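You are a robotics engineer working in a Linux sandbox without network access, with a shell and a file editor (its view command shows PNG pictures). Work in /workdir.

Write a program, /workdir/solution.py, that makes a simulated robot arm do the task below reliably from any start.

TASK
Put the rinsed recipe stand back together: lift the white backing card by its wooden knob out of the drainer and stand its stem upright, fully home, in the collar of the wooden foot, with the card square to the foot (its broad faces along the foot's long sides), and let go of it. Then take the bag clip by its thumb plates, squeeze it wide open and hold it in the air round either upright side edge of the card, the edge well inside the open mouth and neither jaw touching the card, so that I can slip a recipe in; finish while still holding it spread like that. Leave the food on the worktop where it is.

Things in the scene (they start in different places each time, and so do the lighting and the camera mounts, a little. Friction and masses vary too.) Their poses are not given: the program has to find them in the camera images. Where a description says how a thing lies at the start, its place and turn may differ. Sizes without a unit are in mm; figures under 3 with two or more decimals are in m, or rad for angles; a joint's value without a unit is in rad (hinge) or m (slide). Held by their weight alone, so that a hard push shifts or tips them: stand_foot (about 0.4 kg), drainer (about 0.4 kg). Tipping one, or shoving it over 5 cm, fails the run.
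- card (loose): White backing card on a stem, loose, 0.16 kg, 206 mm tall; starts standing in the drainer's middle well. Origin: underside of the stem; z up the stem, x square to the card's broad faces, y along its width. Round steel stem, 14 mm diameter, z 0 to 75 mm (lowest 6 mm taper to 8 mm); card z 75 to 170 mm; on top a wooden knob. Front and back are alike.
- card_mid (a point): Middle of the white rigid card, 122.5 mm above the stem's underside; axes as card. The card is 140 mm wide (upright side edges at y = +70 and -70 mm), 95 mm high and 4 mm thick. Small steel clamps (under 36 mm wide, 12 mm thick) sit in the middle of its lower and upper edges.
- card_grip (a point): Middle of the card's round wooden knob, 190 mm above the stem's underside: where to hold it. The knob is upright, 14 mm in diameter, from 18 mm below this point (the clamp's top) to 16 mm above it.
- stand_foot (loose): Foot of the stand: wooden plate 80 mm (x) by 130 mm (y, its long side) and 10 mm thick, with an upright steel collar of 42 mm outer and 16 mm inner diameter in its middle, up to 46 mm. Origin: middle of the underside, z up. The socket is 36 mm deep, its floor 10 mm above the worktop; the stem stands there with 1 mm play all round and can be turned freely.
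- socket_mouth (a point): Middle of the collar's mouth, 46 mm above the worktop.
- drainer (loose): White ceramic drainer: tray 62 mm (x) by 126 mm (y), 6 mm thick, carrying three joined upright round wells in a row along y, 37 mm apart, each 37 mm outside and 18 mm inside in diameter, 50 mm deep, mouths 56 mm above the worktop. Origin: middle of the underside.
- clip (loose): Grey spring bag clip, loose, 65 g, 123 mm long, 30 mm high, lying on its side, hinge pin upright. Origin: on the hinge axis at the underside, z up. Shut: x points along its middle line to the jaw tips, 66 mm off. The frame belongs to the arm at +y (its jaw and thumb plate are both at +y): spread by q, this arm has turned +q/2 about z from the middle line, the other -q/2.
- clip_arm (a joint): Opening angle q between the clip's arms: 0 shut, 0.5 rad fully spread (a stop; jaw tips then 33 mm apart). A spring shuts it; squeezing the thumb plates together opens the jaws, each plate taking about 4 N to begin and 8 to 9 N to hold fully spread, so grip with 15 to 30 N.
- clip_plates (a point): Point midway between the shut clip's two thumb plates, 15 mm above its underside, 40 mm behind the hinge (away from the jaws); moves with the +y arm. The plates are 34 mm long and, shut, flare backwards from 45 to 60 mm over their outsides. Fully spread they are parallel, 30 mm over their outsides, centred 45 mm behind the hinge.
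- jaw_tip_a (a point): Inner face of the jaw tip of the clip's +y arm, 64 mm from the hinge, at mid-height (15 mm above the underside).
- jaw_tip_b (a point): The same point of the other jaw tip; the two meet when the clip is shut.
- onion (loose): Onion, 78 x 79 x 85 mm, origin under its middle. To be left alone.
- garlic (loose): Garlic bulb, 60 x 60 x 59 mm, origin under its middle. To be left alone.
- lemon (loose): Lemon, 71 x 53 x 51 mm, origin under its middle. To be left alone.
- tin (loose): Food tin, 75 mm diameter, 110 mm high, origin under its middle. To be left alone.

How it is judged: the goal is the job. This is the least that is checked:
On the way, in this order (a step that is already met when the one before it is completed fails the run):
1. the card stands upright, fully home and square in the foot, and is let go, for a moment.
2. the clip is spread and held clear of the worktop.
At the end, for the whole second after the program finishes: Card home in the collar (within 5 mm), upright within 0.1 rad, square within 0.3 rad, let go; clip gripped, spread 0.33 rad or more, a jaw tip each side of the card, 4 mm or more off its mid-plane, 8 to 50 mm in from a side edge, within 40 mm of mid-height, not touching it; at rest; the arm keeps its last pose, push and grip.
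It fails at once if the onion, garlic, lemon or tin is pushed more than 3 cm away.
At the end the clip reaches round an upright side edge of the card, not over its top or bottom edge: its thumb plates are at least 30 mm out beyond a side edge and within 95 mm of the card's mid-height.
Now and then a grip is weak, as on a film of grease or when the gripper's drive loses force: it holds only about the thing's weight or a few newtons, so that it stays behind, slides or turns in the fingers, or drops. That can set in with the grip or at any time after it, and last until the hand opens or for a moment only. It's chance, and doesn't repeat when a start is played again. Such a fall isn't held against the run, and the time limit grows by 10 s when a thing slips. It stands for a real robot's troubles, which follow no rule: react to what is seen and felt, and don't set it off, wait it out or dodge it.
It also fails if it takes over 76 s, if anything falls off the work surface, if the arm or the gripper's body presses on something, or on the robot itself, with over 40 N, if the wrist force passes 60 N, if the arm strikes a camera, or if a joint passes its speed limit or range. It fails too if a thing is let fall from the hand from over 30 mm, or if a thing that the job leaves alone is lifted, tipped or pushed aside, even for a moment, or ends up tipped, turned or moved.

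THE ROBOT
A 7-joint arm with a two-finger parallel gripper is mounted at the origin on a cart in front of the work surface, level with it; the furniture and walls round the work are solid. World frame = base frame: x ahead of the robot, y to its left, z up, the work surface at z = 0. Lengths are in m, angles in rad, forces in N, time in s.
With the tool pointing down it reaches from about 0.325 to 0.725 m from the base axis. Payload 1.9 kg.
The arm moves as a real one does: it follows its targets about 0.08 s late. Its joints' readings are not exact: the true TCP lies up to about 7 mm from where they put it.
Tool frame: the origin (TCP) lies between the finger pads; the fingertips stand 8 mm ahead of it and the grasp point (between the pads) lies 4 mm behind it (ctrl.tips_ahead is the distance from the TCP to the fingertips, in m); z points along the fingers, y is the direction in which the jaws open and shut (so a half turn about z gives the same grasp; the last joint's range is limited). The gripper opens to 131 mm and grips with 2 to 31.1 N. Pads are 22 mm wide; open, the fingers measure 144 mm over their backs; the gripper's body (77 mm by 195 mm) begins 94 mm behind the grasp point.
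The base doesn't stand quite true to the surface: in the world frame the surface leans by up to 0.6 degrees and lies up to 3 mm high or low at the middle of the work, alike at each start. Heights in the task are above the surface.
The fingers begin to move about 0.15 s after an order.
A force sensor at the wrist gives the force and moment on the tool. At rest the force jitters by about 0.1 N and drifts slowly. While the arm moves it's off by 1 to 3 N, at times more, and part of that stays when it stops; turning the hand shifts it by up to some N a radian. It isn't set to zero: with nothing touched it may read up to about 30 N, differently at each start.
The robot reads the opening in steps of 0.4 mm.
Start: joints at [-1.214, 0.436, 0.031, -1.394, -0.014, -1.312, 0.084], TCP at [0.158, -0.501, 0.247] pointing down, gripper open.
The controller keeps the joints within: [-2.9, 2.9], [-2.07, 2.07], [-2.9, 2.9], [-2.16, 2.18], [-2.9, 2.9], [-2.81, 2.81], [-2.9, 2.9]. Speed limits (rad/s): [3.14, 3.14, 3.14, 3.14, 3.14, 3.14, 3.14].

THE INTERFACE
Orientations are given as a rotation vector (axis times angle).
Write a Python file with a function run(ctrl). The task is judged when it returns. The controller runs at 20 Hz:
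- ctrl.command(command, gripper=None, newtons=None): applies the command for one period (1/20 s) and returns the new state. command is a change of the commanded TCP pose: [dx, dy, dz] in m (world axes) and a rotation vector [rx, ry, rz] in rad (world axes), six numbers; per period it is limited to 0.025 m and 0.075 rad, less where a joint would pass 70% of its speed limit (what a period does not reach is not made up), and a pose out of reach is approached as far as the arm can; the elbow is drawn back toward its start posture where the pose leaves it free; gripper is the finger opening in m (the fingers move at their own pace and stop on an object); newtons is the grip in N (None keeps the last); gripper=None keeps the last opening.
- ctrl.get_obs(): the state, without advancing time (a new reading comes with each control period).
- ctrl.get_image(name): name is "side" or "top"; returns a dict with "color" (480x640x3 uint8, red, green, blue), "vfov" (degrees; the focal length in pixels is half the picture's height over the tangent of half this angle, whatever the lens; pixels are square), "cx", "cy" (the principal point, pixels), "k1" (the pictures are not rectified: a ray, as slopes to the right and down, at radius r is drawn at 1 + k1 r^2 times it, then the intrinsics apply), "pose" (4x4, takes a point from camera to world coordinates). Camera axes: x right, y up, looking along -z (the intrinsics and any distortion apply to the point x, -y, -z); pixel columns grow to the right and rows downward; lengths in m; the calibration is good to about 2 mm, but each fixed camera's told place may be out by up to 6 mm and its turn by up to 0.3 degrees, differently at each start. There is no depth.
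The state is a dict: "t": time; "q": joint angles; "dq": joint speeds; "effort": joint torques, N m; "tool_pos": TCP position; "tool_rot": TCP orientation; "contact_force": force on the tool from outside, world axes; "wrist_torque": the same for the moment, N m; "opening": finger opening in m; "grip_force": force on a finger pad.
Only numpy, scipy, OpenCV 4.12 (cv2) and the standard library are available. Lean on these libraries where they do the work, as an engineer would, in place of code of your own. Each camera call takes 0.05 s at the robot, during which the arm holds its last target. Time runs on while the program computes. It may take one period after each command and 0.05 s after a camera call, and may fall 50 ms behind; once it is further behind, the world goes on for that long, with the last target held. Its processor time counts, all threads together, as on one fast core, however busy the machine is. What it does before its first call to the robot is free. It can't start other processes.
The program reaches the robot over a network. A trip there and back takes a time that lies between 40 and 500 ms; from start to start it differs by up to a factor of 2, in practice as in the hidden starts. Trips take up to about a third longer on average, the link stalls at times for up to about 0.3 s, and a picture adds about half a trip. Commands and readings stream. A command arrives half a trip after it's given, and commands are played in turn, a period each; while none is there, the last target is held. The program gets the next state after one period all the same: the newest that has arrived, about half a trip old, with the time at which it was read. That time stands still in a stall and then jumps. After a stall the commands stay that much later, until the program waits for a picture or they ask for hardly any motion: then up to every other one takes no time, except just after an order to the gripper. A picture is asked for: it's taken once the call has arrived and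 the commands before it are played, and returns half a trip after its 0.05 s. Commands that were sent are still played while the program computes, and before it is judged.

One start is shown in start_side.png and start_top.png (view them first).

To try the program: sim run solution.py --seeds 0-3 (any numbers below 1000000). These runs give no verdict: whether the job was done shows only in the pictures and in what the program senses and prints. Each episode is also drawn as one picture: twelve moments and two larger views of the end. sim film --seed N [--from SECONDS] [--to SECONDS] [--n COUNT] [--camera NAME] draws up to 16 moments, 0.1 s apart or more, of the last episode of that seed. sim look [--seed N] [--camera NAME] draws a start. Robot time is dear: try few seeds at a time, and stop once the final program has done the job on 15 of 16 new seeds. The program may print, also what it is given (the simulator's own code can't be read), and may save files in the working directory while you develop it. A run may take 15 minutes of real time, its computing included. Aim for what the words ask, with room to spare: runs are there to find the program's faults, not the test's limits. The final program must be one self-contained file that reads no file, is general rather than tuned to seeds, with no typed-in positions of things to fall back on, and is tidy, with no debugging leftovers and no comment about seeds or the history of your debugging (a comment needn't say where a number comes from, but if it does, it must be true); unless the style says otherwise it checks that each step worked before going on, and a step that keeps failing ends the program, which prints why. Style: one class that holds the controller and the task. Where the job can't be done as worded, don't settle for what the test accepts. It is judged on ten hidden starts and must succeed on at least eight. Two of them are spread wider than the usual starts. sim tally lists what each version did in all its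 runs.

View /workdir/start_side.png

View /workdir/start_top.png

```bash
cd /workdir; ls -la; sim --help; sim run --help; sim look --help; sim film --help; nproc; python3 -c "import sys,scipy,cv2,numpy;print(sys.version,scipy.__version__,numpy.__version__)"; pip list 2>/dev/null
```

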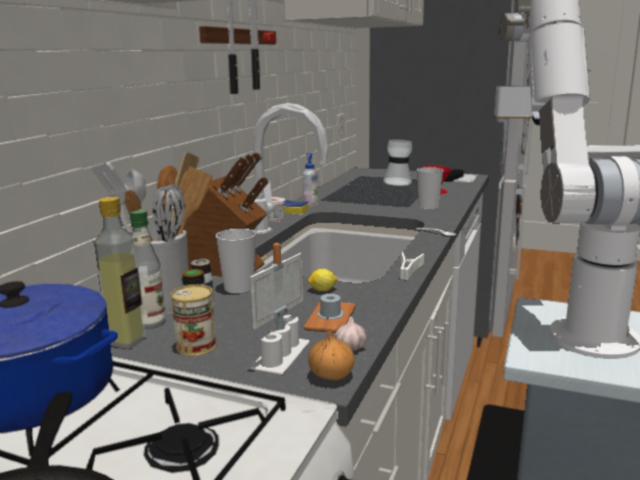

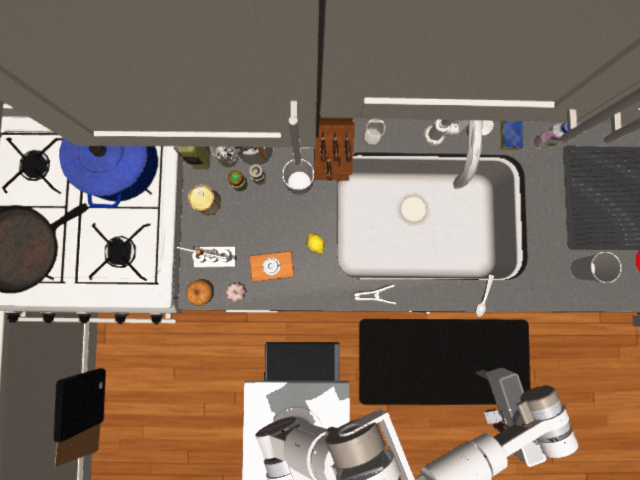

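```text
total 796
drwxr-xr-x  3 agent agent   4096 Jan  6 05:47 .
drwxr-xr-x 23 root  root    4096 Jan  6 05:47 ..
drwxr-xr-x  2 agent agent   4096 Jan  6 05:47 pics
-rw-r--r--  1 agent agent 342978 Jan  1  1970 start_side.png
-rw-r--r--  1 agent agent 458620 Jan  1  1970 start_top.png
usage: sim [-h] {run,look,film,tally} ...

positional arguments:
  {run,look,film,tally}

options:
  -h, --help            show this help message and exit
usage: sim run [-h] [--seeds SEEDS] [--film] program

positional arguments:
  program

options:
  -h, --help     show this help message and exit
  --seeds SEEDS
  --film
usage: sim look [-h] [--seed SEED] [--camera CAMERA]

options:
  -h, --help       show this help message and exit
  --seed SEED
  --camera CAMERA
usage: sim film [-h] [--seed SEED] [--from START] [--to STOP] [--n N]
                [--camera CAMERA]

options:
  -h, --help       show this help message and exit
  --seed SEED
  --from START
  --to STOP
  --n N
  --camera CAMERA
4
3.13.15 (main, Aug  5 2026, 12:25:43) [GCC 15.3.0] 1.16.1 2.3.5
```

```bash
cd /workdir; mkdir -p dev data; cat > dev/grab.py <<'E'
import numpy as np, pickle, time, os
def run(ctrl):
    o=ctrl.get_obs(); print(o); print([a for a in dir(ctrl) if not a.startswith('_')], ctrl.tips_ahead)
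    d={}
    for n in ('side','top','side','top'):
        im=ctrl.get_image(n); d.setdefault(n,[]).append(im)
        print(n,{k:v for k,v in im.items() if k!='color'}, ctrl.get_obs()['t'])
    k=len(os.listdir('/workdir/data'))
    pickle.dump(d,open(f'/workdir/data/g{k}.pkl','wb'))
E
sim run dev/grab.py --seeds 0-1; for s in 2 3; do sim look --seed $s; done; ls pics data; sim tally
```

```text
seed 0: ran (2.1 s)
  peaks (forces smoothed over 0.04 s; joint_speed as a share of its limit): {'wrist_N': 0.03, 'joint_speed': 0.0}
  printed:
    {'t': 0.0, 'q': array([-1.21437798,  0.43571759,  0.03270025, -1.39378184, -0.01182582,
           -1.3124679 ,  0.08370521]), 'dq': array([-0.0034029 , -0.00132196, -0.00296342,  0.00055461,  0.00133084,
            0.0039646 ,  0.00038917]), 'effort': array([ 1.51640517e-01, -2.59381887e+01, -1.53750724e+00,  9.73253199e+00,
           -6.54736215e-01,  2.63071140e-02,  1.18500867e-02]), 'tool_pos': array([ 0.15865255, -0.50041822,  0.24632299]), 'tool_rot': array([-2.53178480e+00,  1.85647774e+00, -1.74348679e-03]), 'contact_force': array([  4.81005218,   9.03245138, -15.11580201]), 'wrist_torque': array([ 0.29628329, -0.01939753,  0.08061037]), 'grip_force': 0.0, 'opening': 0.13120199999999999}
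    ['MotionError', 'command', 'get_image', 'get_obs', 'tips_ahead'] 0.008
    side {'vfov': 44.77135783521063, 'cx': 322.58836000480494, 'cy': 235.4963267241415, 'k1': -0.027354901718390785, 'pose': array([[-0.92611856,  0.09525898, -0.36500704,  0.07437756],
           [-0.37716686, -0.25188239,  0.89123533,  1.12255105],
           [-0.00704067,  0.96305814,  0.26920149,  0.49430527],
           [ 0.        ,  0.        ,  0.        ,  1.        ]])} 0.15
    top {'vfov': 54.473877704059625, 'cx': 320.2680721357089, 'cy': 239.69043572103556, 'k1': -0.033858906661715864, 'pose': array([[ 2.68092311e-03,  9.96355632e-01, -8.52541388e-02,
             4.68755353e-01],
           [-9.99996148e-01,  2.73240711e-03,  4.87207152e-04,
            -3.92870335e-02],
           [ 7.18380604e-04,  8.52525043e-02,  9.96359119e-01,
             1.44675626e+00],
           [ 0.00000000e+00,  0.00000000e+00,  0.00000000e+00,
             1.00000000e+00]])} 0.375
    side {'vfov': 44.77135783521063, 'cx': 322.58836000480494, 'cy': 235.4963267241415, 'k1': -0.027354901718390785, 'pose': array([[-0.92611856,  0.09525898, -0.36500704,  0.07437756],
           [-0.37716686, -0.25188239,  0.89123533,  1.12255105],
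           [-0.00704067,  0.96305814,  0.26920149,  0.49430527],
           [ 0.        ,  0.        ,  0.        ,  1.        ]])} 0.5667
    top {'vfov': 54.473877704059625, 'cx': 320.2680721357089, 'cy': 239.69043572103556, 'k1': -0.033858906661715864, 'pose': array([[ 2.68092311e-03,  9.96355632e-01, -8.52541388e-02,
             4.68755353e-01],
           [-9.99996148e-01,  2.73240711e-03,  4.87207152e-04,
            -3.92870335e-02],
           [ 7.18380604e-04,  8.52525043e-02,  9.96359119e-01,
             1.44675626e+00],
           [ 0.00000000e+00,  0.00000000e+00,  0.00000000e+00,
             1.00000000e+00]])} 0.7583
seed 1: ran (2.02 s)
  peaks (forces smoothed over 0.04 s; joint_speed as a share of its limit): {'wrist_N': 0.03, 'joint_speed': 0.0}
  printed:
    {'t': 0.0, 'q': array([-1.21437284,  0.4357223 ,  0.03269309, -1.39378695, -0.01182437,
           -1.31245432,  0.08369506]), 'dq': array([-0.00297651, -0.00023908,  0.00259968,  0.00307711,  0.00169686,
            0.0017513 ,  0.00122455]), 'effort': array([ 1.53317222e-01, -2.59257125e+01, -1.53150944e+00,  9.74738360e+00,
           -6.43622506e-01,  3.10988781e-02,  1.16547418e-02]), 'tool_pos': array([ 0.15865287, -0.50041977,  0.24631904]), 'tool_rot': array([-2.53179521e+00,  1.85646889e+00, -1.74723357e-03]), 'contact_force': array([ 1.28638173, -8.76238691, -3.90190125]), 'wrist_torque': array([ 0.02258728, -0.01424859,  0.02094265]), 'grip_force': 0.0, 'opening': 0.13120199999999999}
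    ['MotionError', 'command', 'get_image', 'get_obs', 'tips_ahead'] 0.008
    side {'vfov': 44.77135783521063, 'cx': 322.58836000480494, 'cy': 235.4963267241415, 'k1': -0.027354901718390785, 'pose': array([[-9.32594131e-01,  1.04719960e-01, -3.45401095e-01,
             9.21580283e-02],
           [-3.60926840e-01, -2.70719029e-01,  8.92436566e-01,
             1.12751982e+00],
           [-5.07277185e-05,  9.56945629e-01,  2.90267222e-01,
             5.17361265e-01],
           [ 0.00000000e+00,  0.00000000e+00,  0.00000000e+00,
             1.00000000e+00]])} 0.1417
    top {'vfov': 54.473877704059625, 'cx': 320.2680721357089, 'cy': 239.69043572103556, 'k1': -0.033858906661715864, 'pose': array([[-0.01923472,  0.99797082, -0.06069818,  0.46849313],
           [-0.99980528, -0.01893144,  0.00556768, -0.0499732 ],
           [ 0.00440728,  0.06079345,  0.99814064,  1.44226404],
           [ 0.        ,  0.        ,  0.        ,  1.        ]])} 0.325
    side {'vfov': 44.77135783521063, 'cx': 322.58836000480494, 'cy': 235.4963267241415, 'k1': -0.027354901718390785, 'pose': array([[-9.32594131e-01,  1.04719960e-01, -3.45401095e-01,
             9.21580283e-02],
           [-3.60926840e-01, -2.70719029e-01,  8.92436566e-01,
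             1.12751982e+00],
           [-5.07277185e-05,  9.56945629e-01,  2.90267222e-01,
             5.17361265e-01],
           [ 0.00000000e+00,  0.00000000e+00,  0.00000000e+00,
             1.00000000e+00]])} 0.5
    top {'vfov': 54.473877704059625, 'cx': 320.2680721357089, 'cy': 239.69043572103556, 'k1': -0.033858906661715864, 'pose': array([[-0.01923472,  0.99797082, -0.06069818,  0.46849313],
           [-0.99980528, -0.01893144,  0.00556768, -0.0499732 ],
           [ 0.00440728,  0.06079345,  0.99814064,  1.44226404],
           [ 0.        ,  0.        ,  0.        ,  1.        ]])} 0.6833
2 run
picture: /workdir/pics/look_1.png
picture: /workdir/pics/look_2.png
data:
g0.pkl
g1.pkl

pics:
look_1.png
look_2.png
version 1, dev/grab.py: 2 runs, on seeds 0-1; peak wrist force 0 N, highest fall 0 mm, largest shift of a thing to be left alone 0 mm
The program as it stands hasn't run.
```

View /workdir/pics/look_1.png

View /workdir/pics/look_2.png

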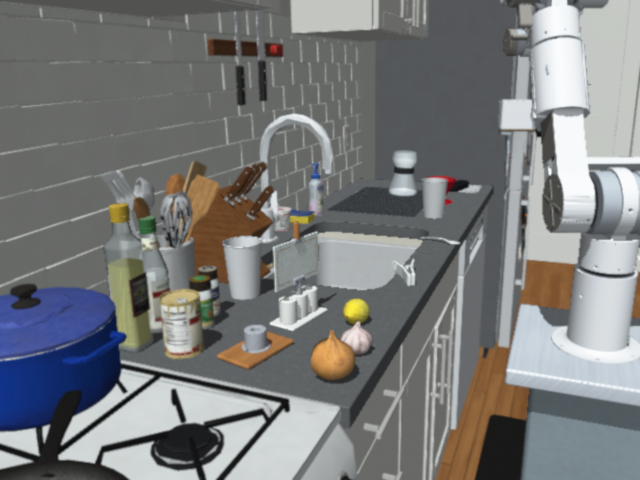

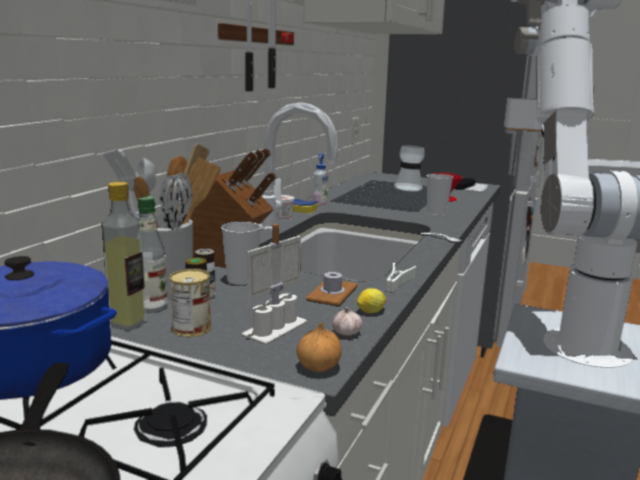

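```bash
cd /workdir; mkdir -p looks; for s in $(seq 0 23); do for c in top side; do f=$(sim look --seed $s --camera $c | awk '{print $2}'); cp $f looks/${c}_$s.png; done; done
python3 - <<'E'
import cv2,numpy as np
for c,box in (('top',(150,130,470,340)),('side',(130,200,450,410))):
  for h in range(2):
    t=[cv2.resize(cv2.imread(f'looks/{c}_{s}.png')[box[1]:box[3],box[0]:box[2]],None,fx=1.8,fy=1.8,interpolation=cv2.INTER_CUBIC) for s in range(12*h,12*h+12)]
    cv2.imwrite(f'looks/m_{c}{h}.png',np.vstack([np.hstack(t[i:i+3]) for i in range(0,12,3)]))
E
```

View /workdir/looks/m_top0.png

View /workdir/looks/m_top1.png

View /workdir/looks/m_side0.png

View /workdir/looks/m_side1.png

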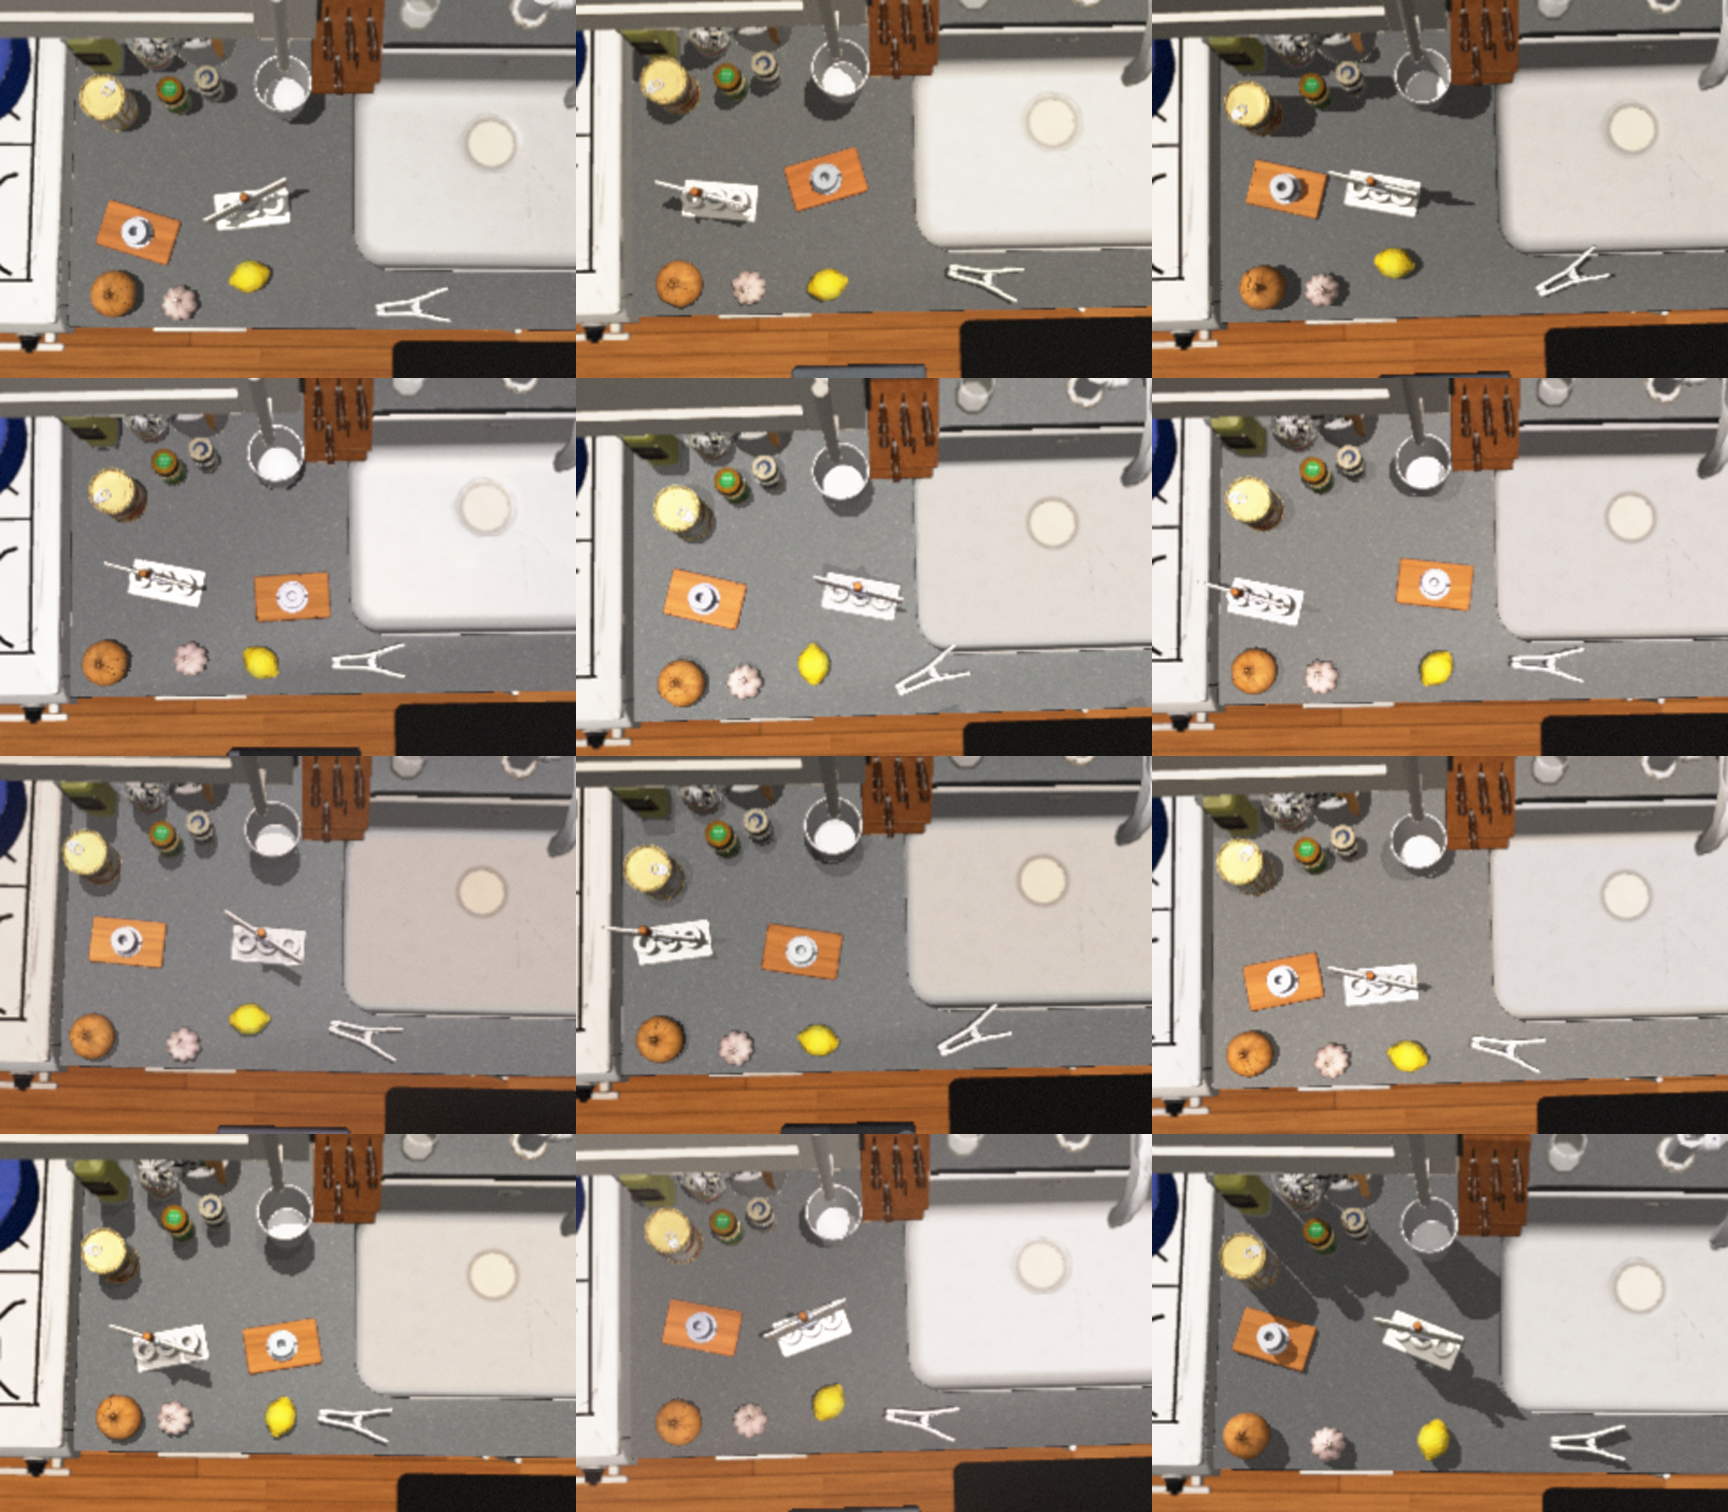

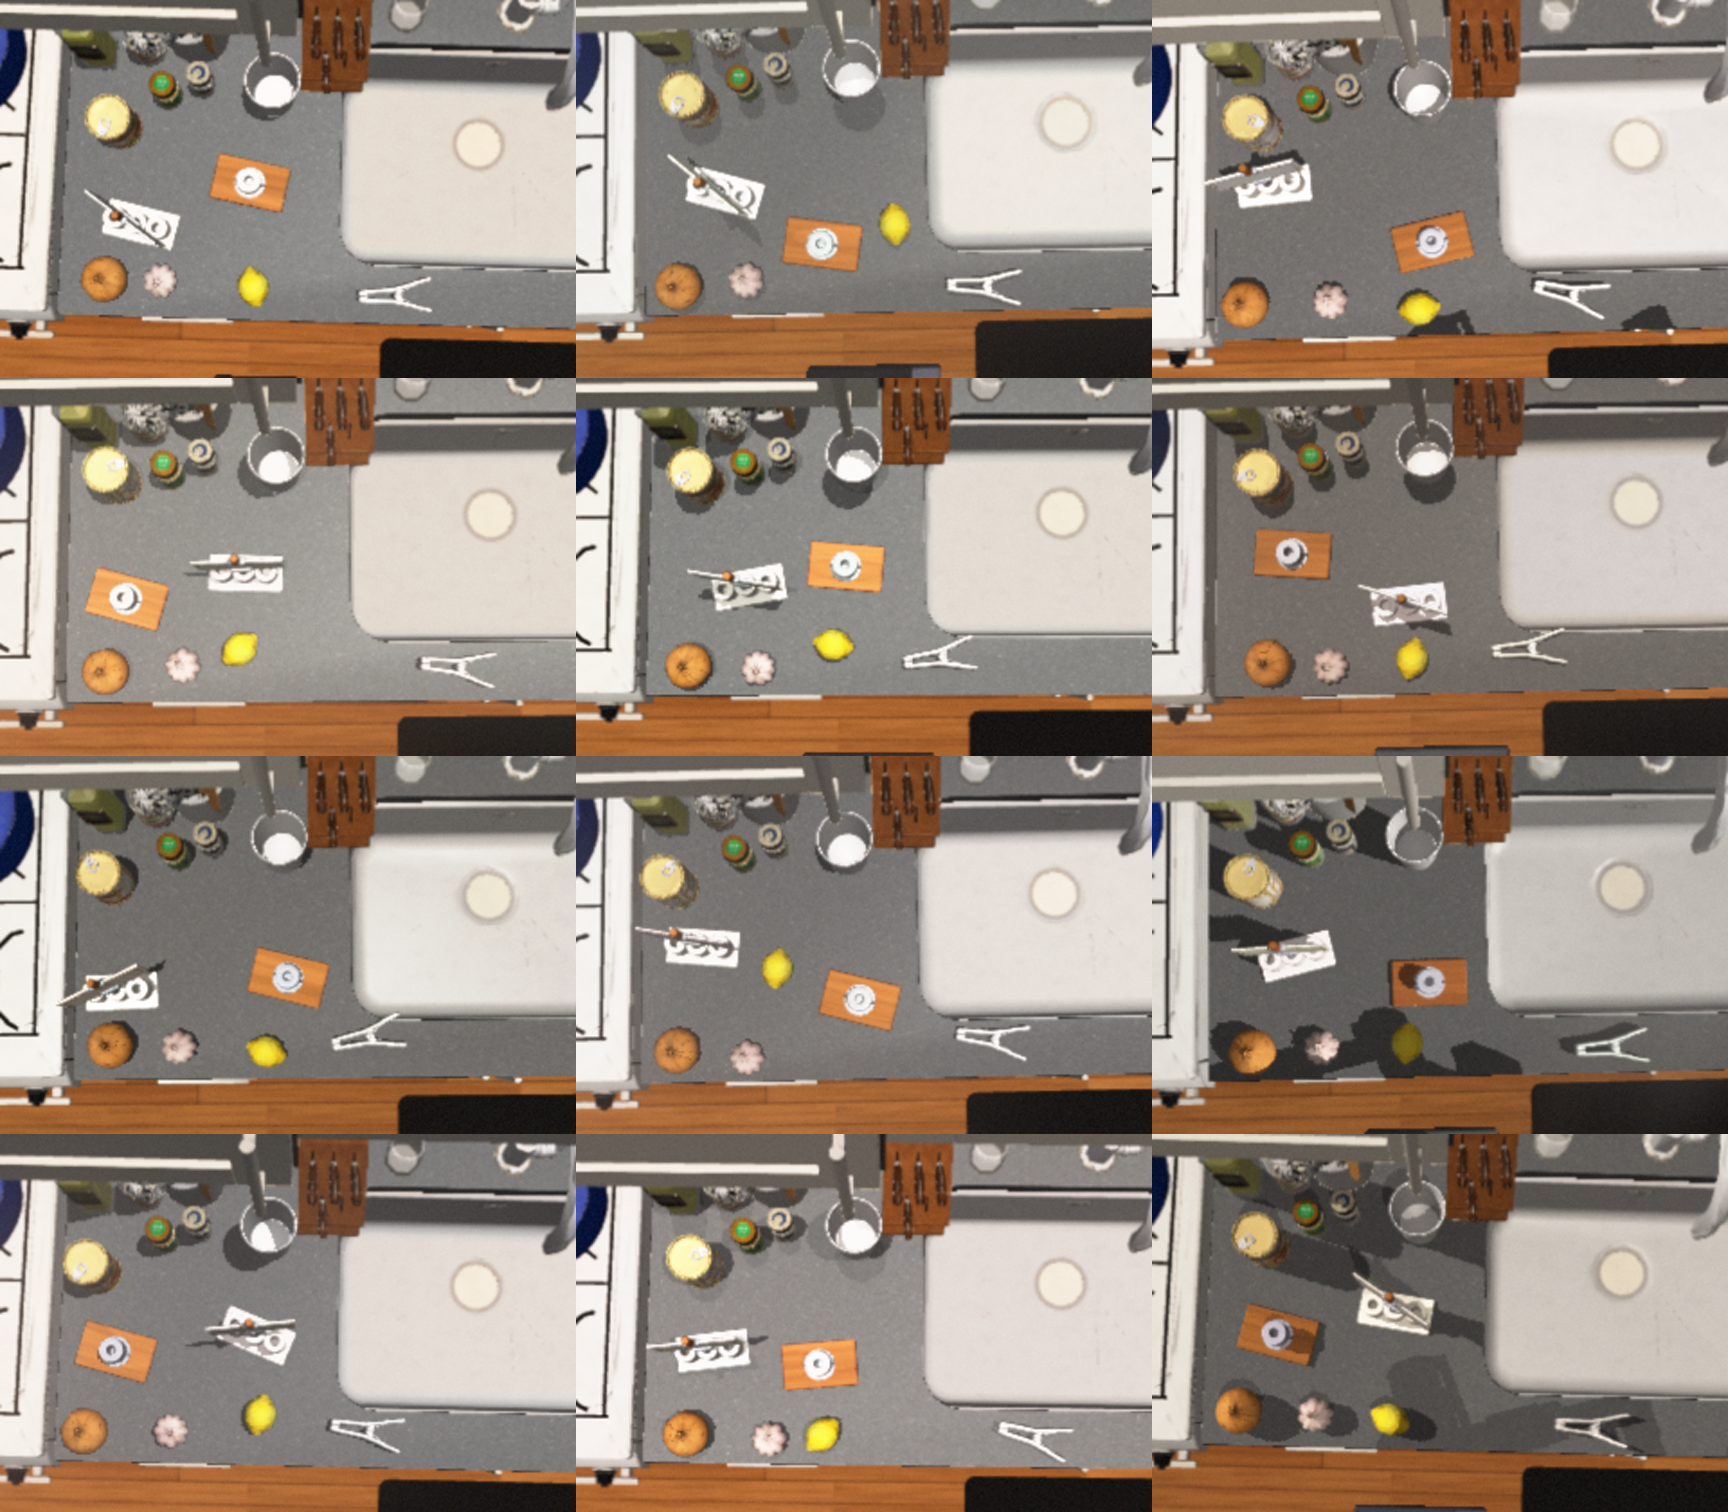

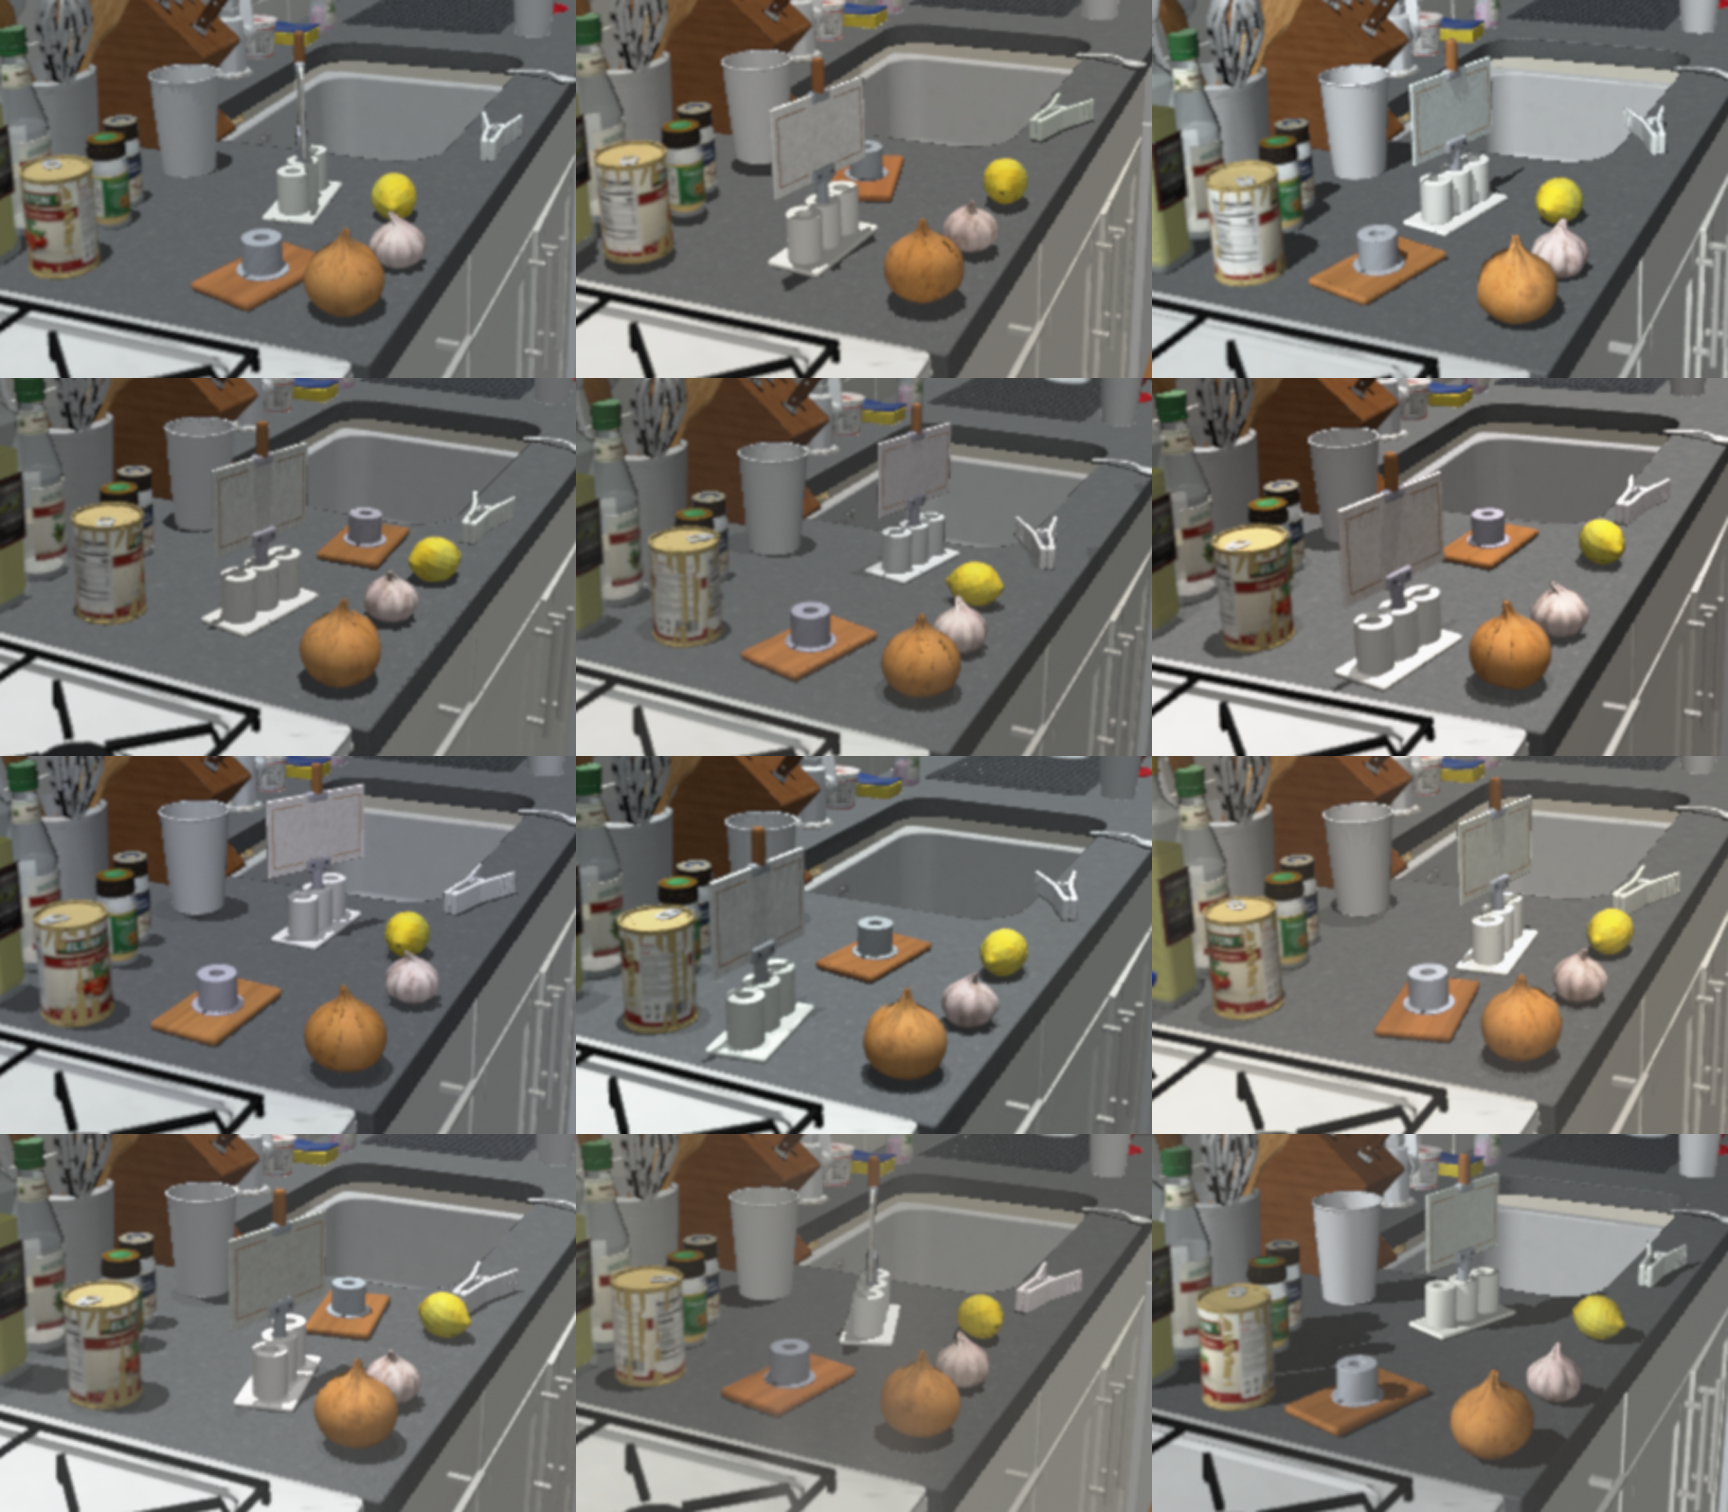

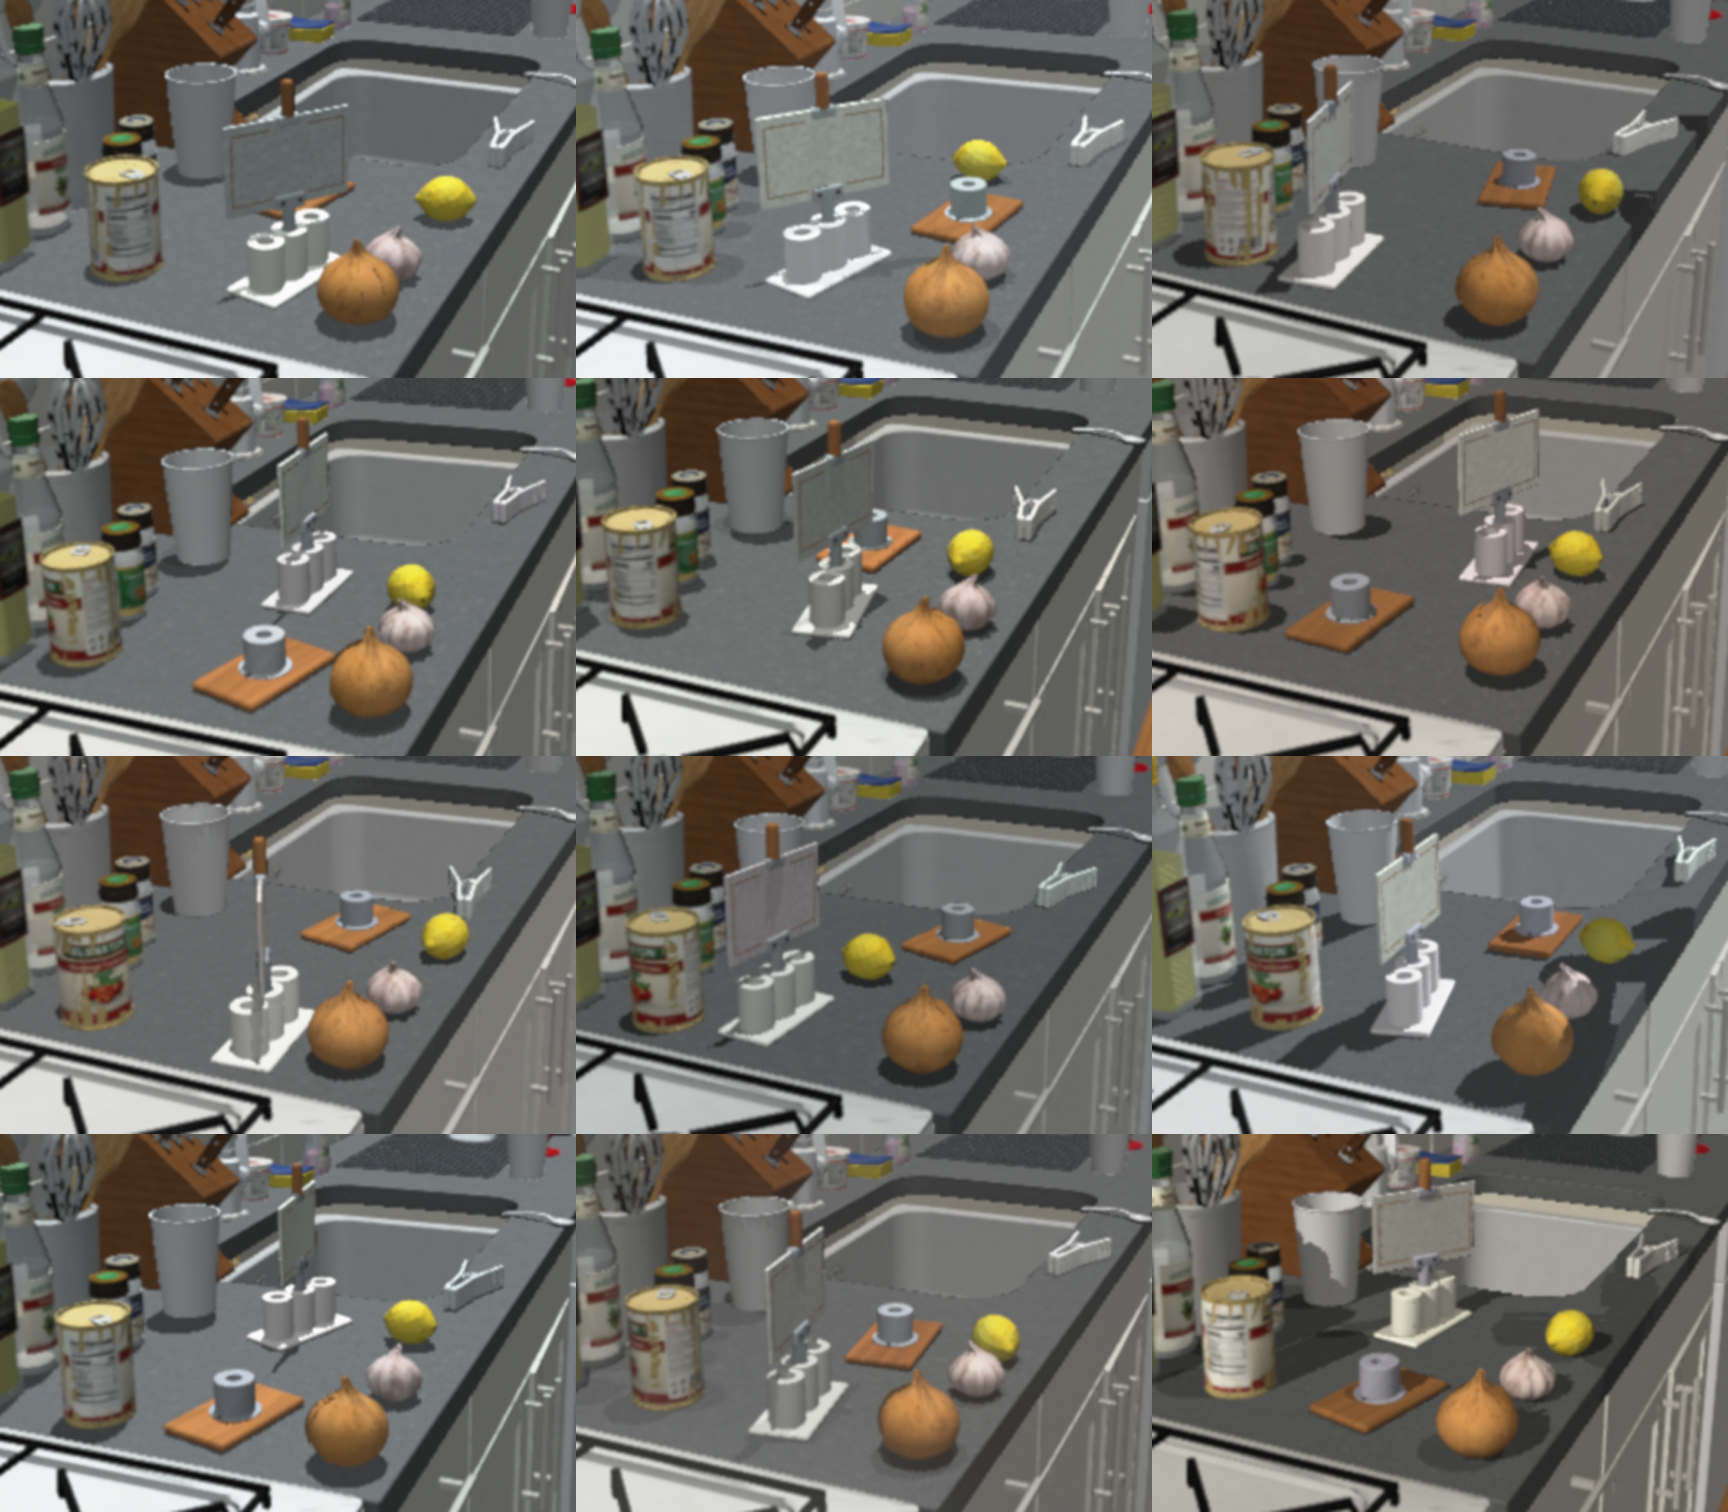

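```bash
cd /workdir; python3 - <<'E'
import cv2,numpy as np,pickle
d=pickle.load(open('data/g1.pkl','rb'))
t=d['top'][0]['color'][...,::-1]; s=d['side'][0]['color'][...,::-1]
print(np.std(t.astype(float)-d['top'][1]['color'][...,::-1])/1.41, np.std(s.astype(float)-d['side'][1]['color'][...,::-1])/1.41)
cv2.imwrite('z1.png',cv2.resize(t[200:310,185:410],None,fx=7,fy=7,interpolation=cv2.INTER_NEAREST))
cv2.imwrite('z2.png',cv2.resize(s[220:370,225:430],None,fx=7,fy=7,interpolation=cv2.INTER_NEAREST))
print(np.abs(cv2.imread('looks/top_1.png').astype(float)-t).mean())
E
```

View /workdir/z1.png

View /workdir/z2.png

```text
1.6410605298007885 0.4809387838613066
30.243208550347223
```

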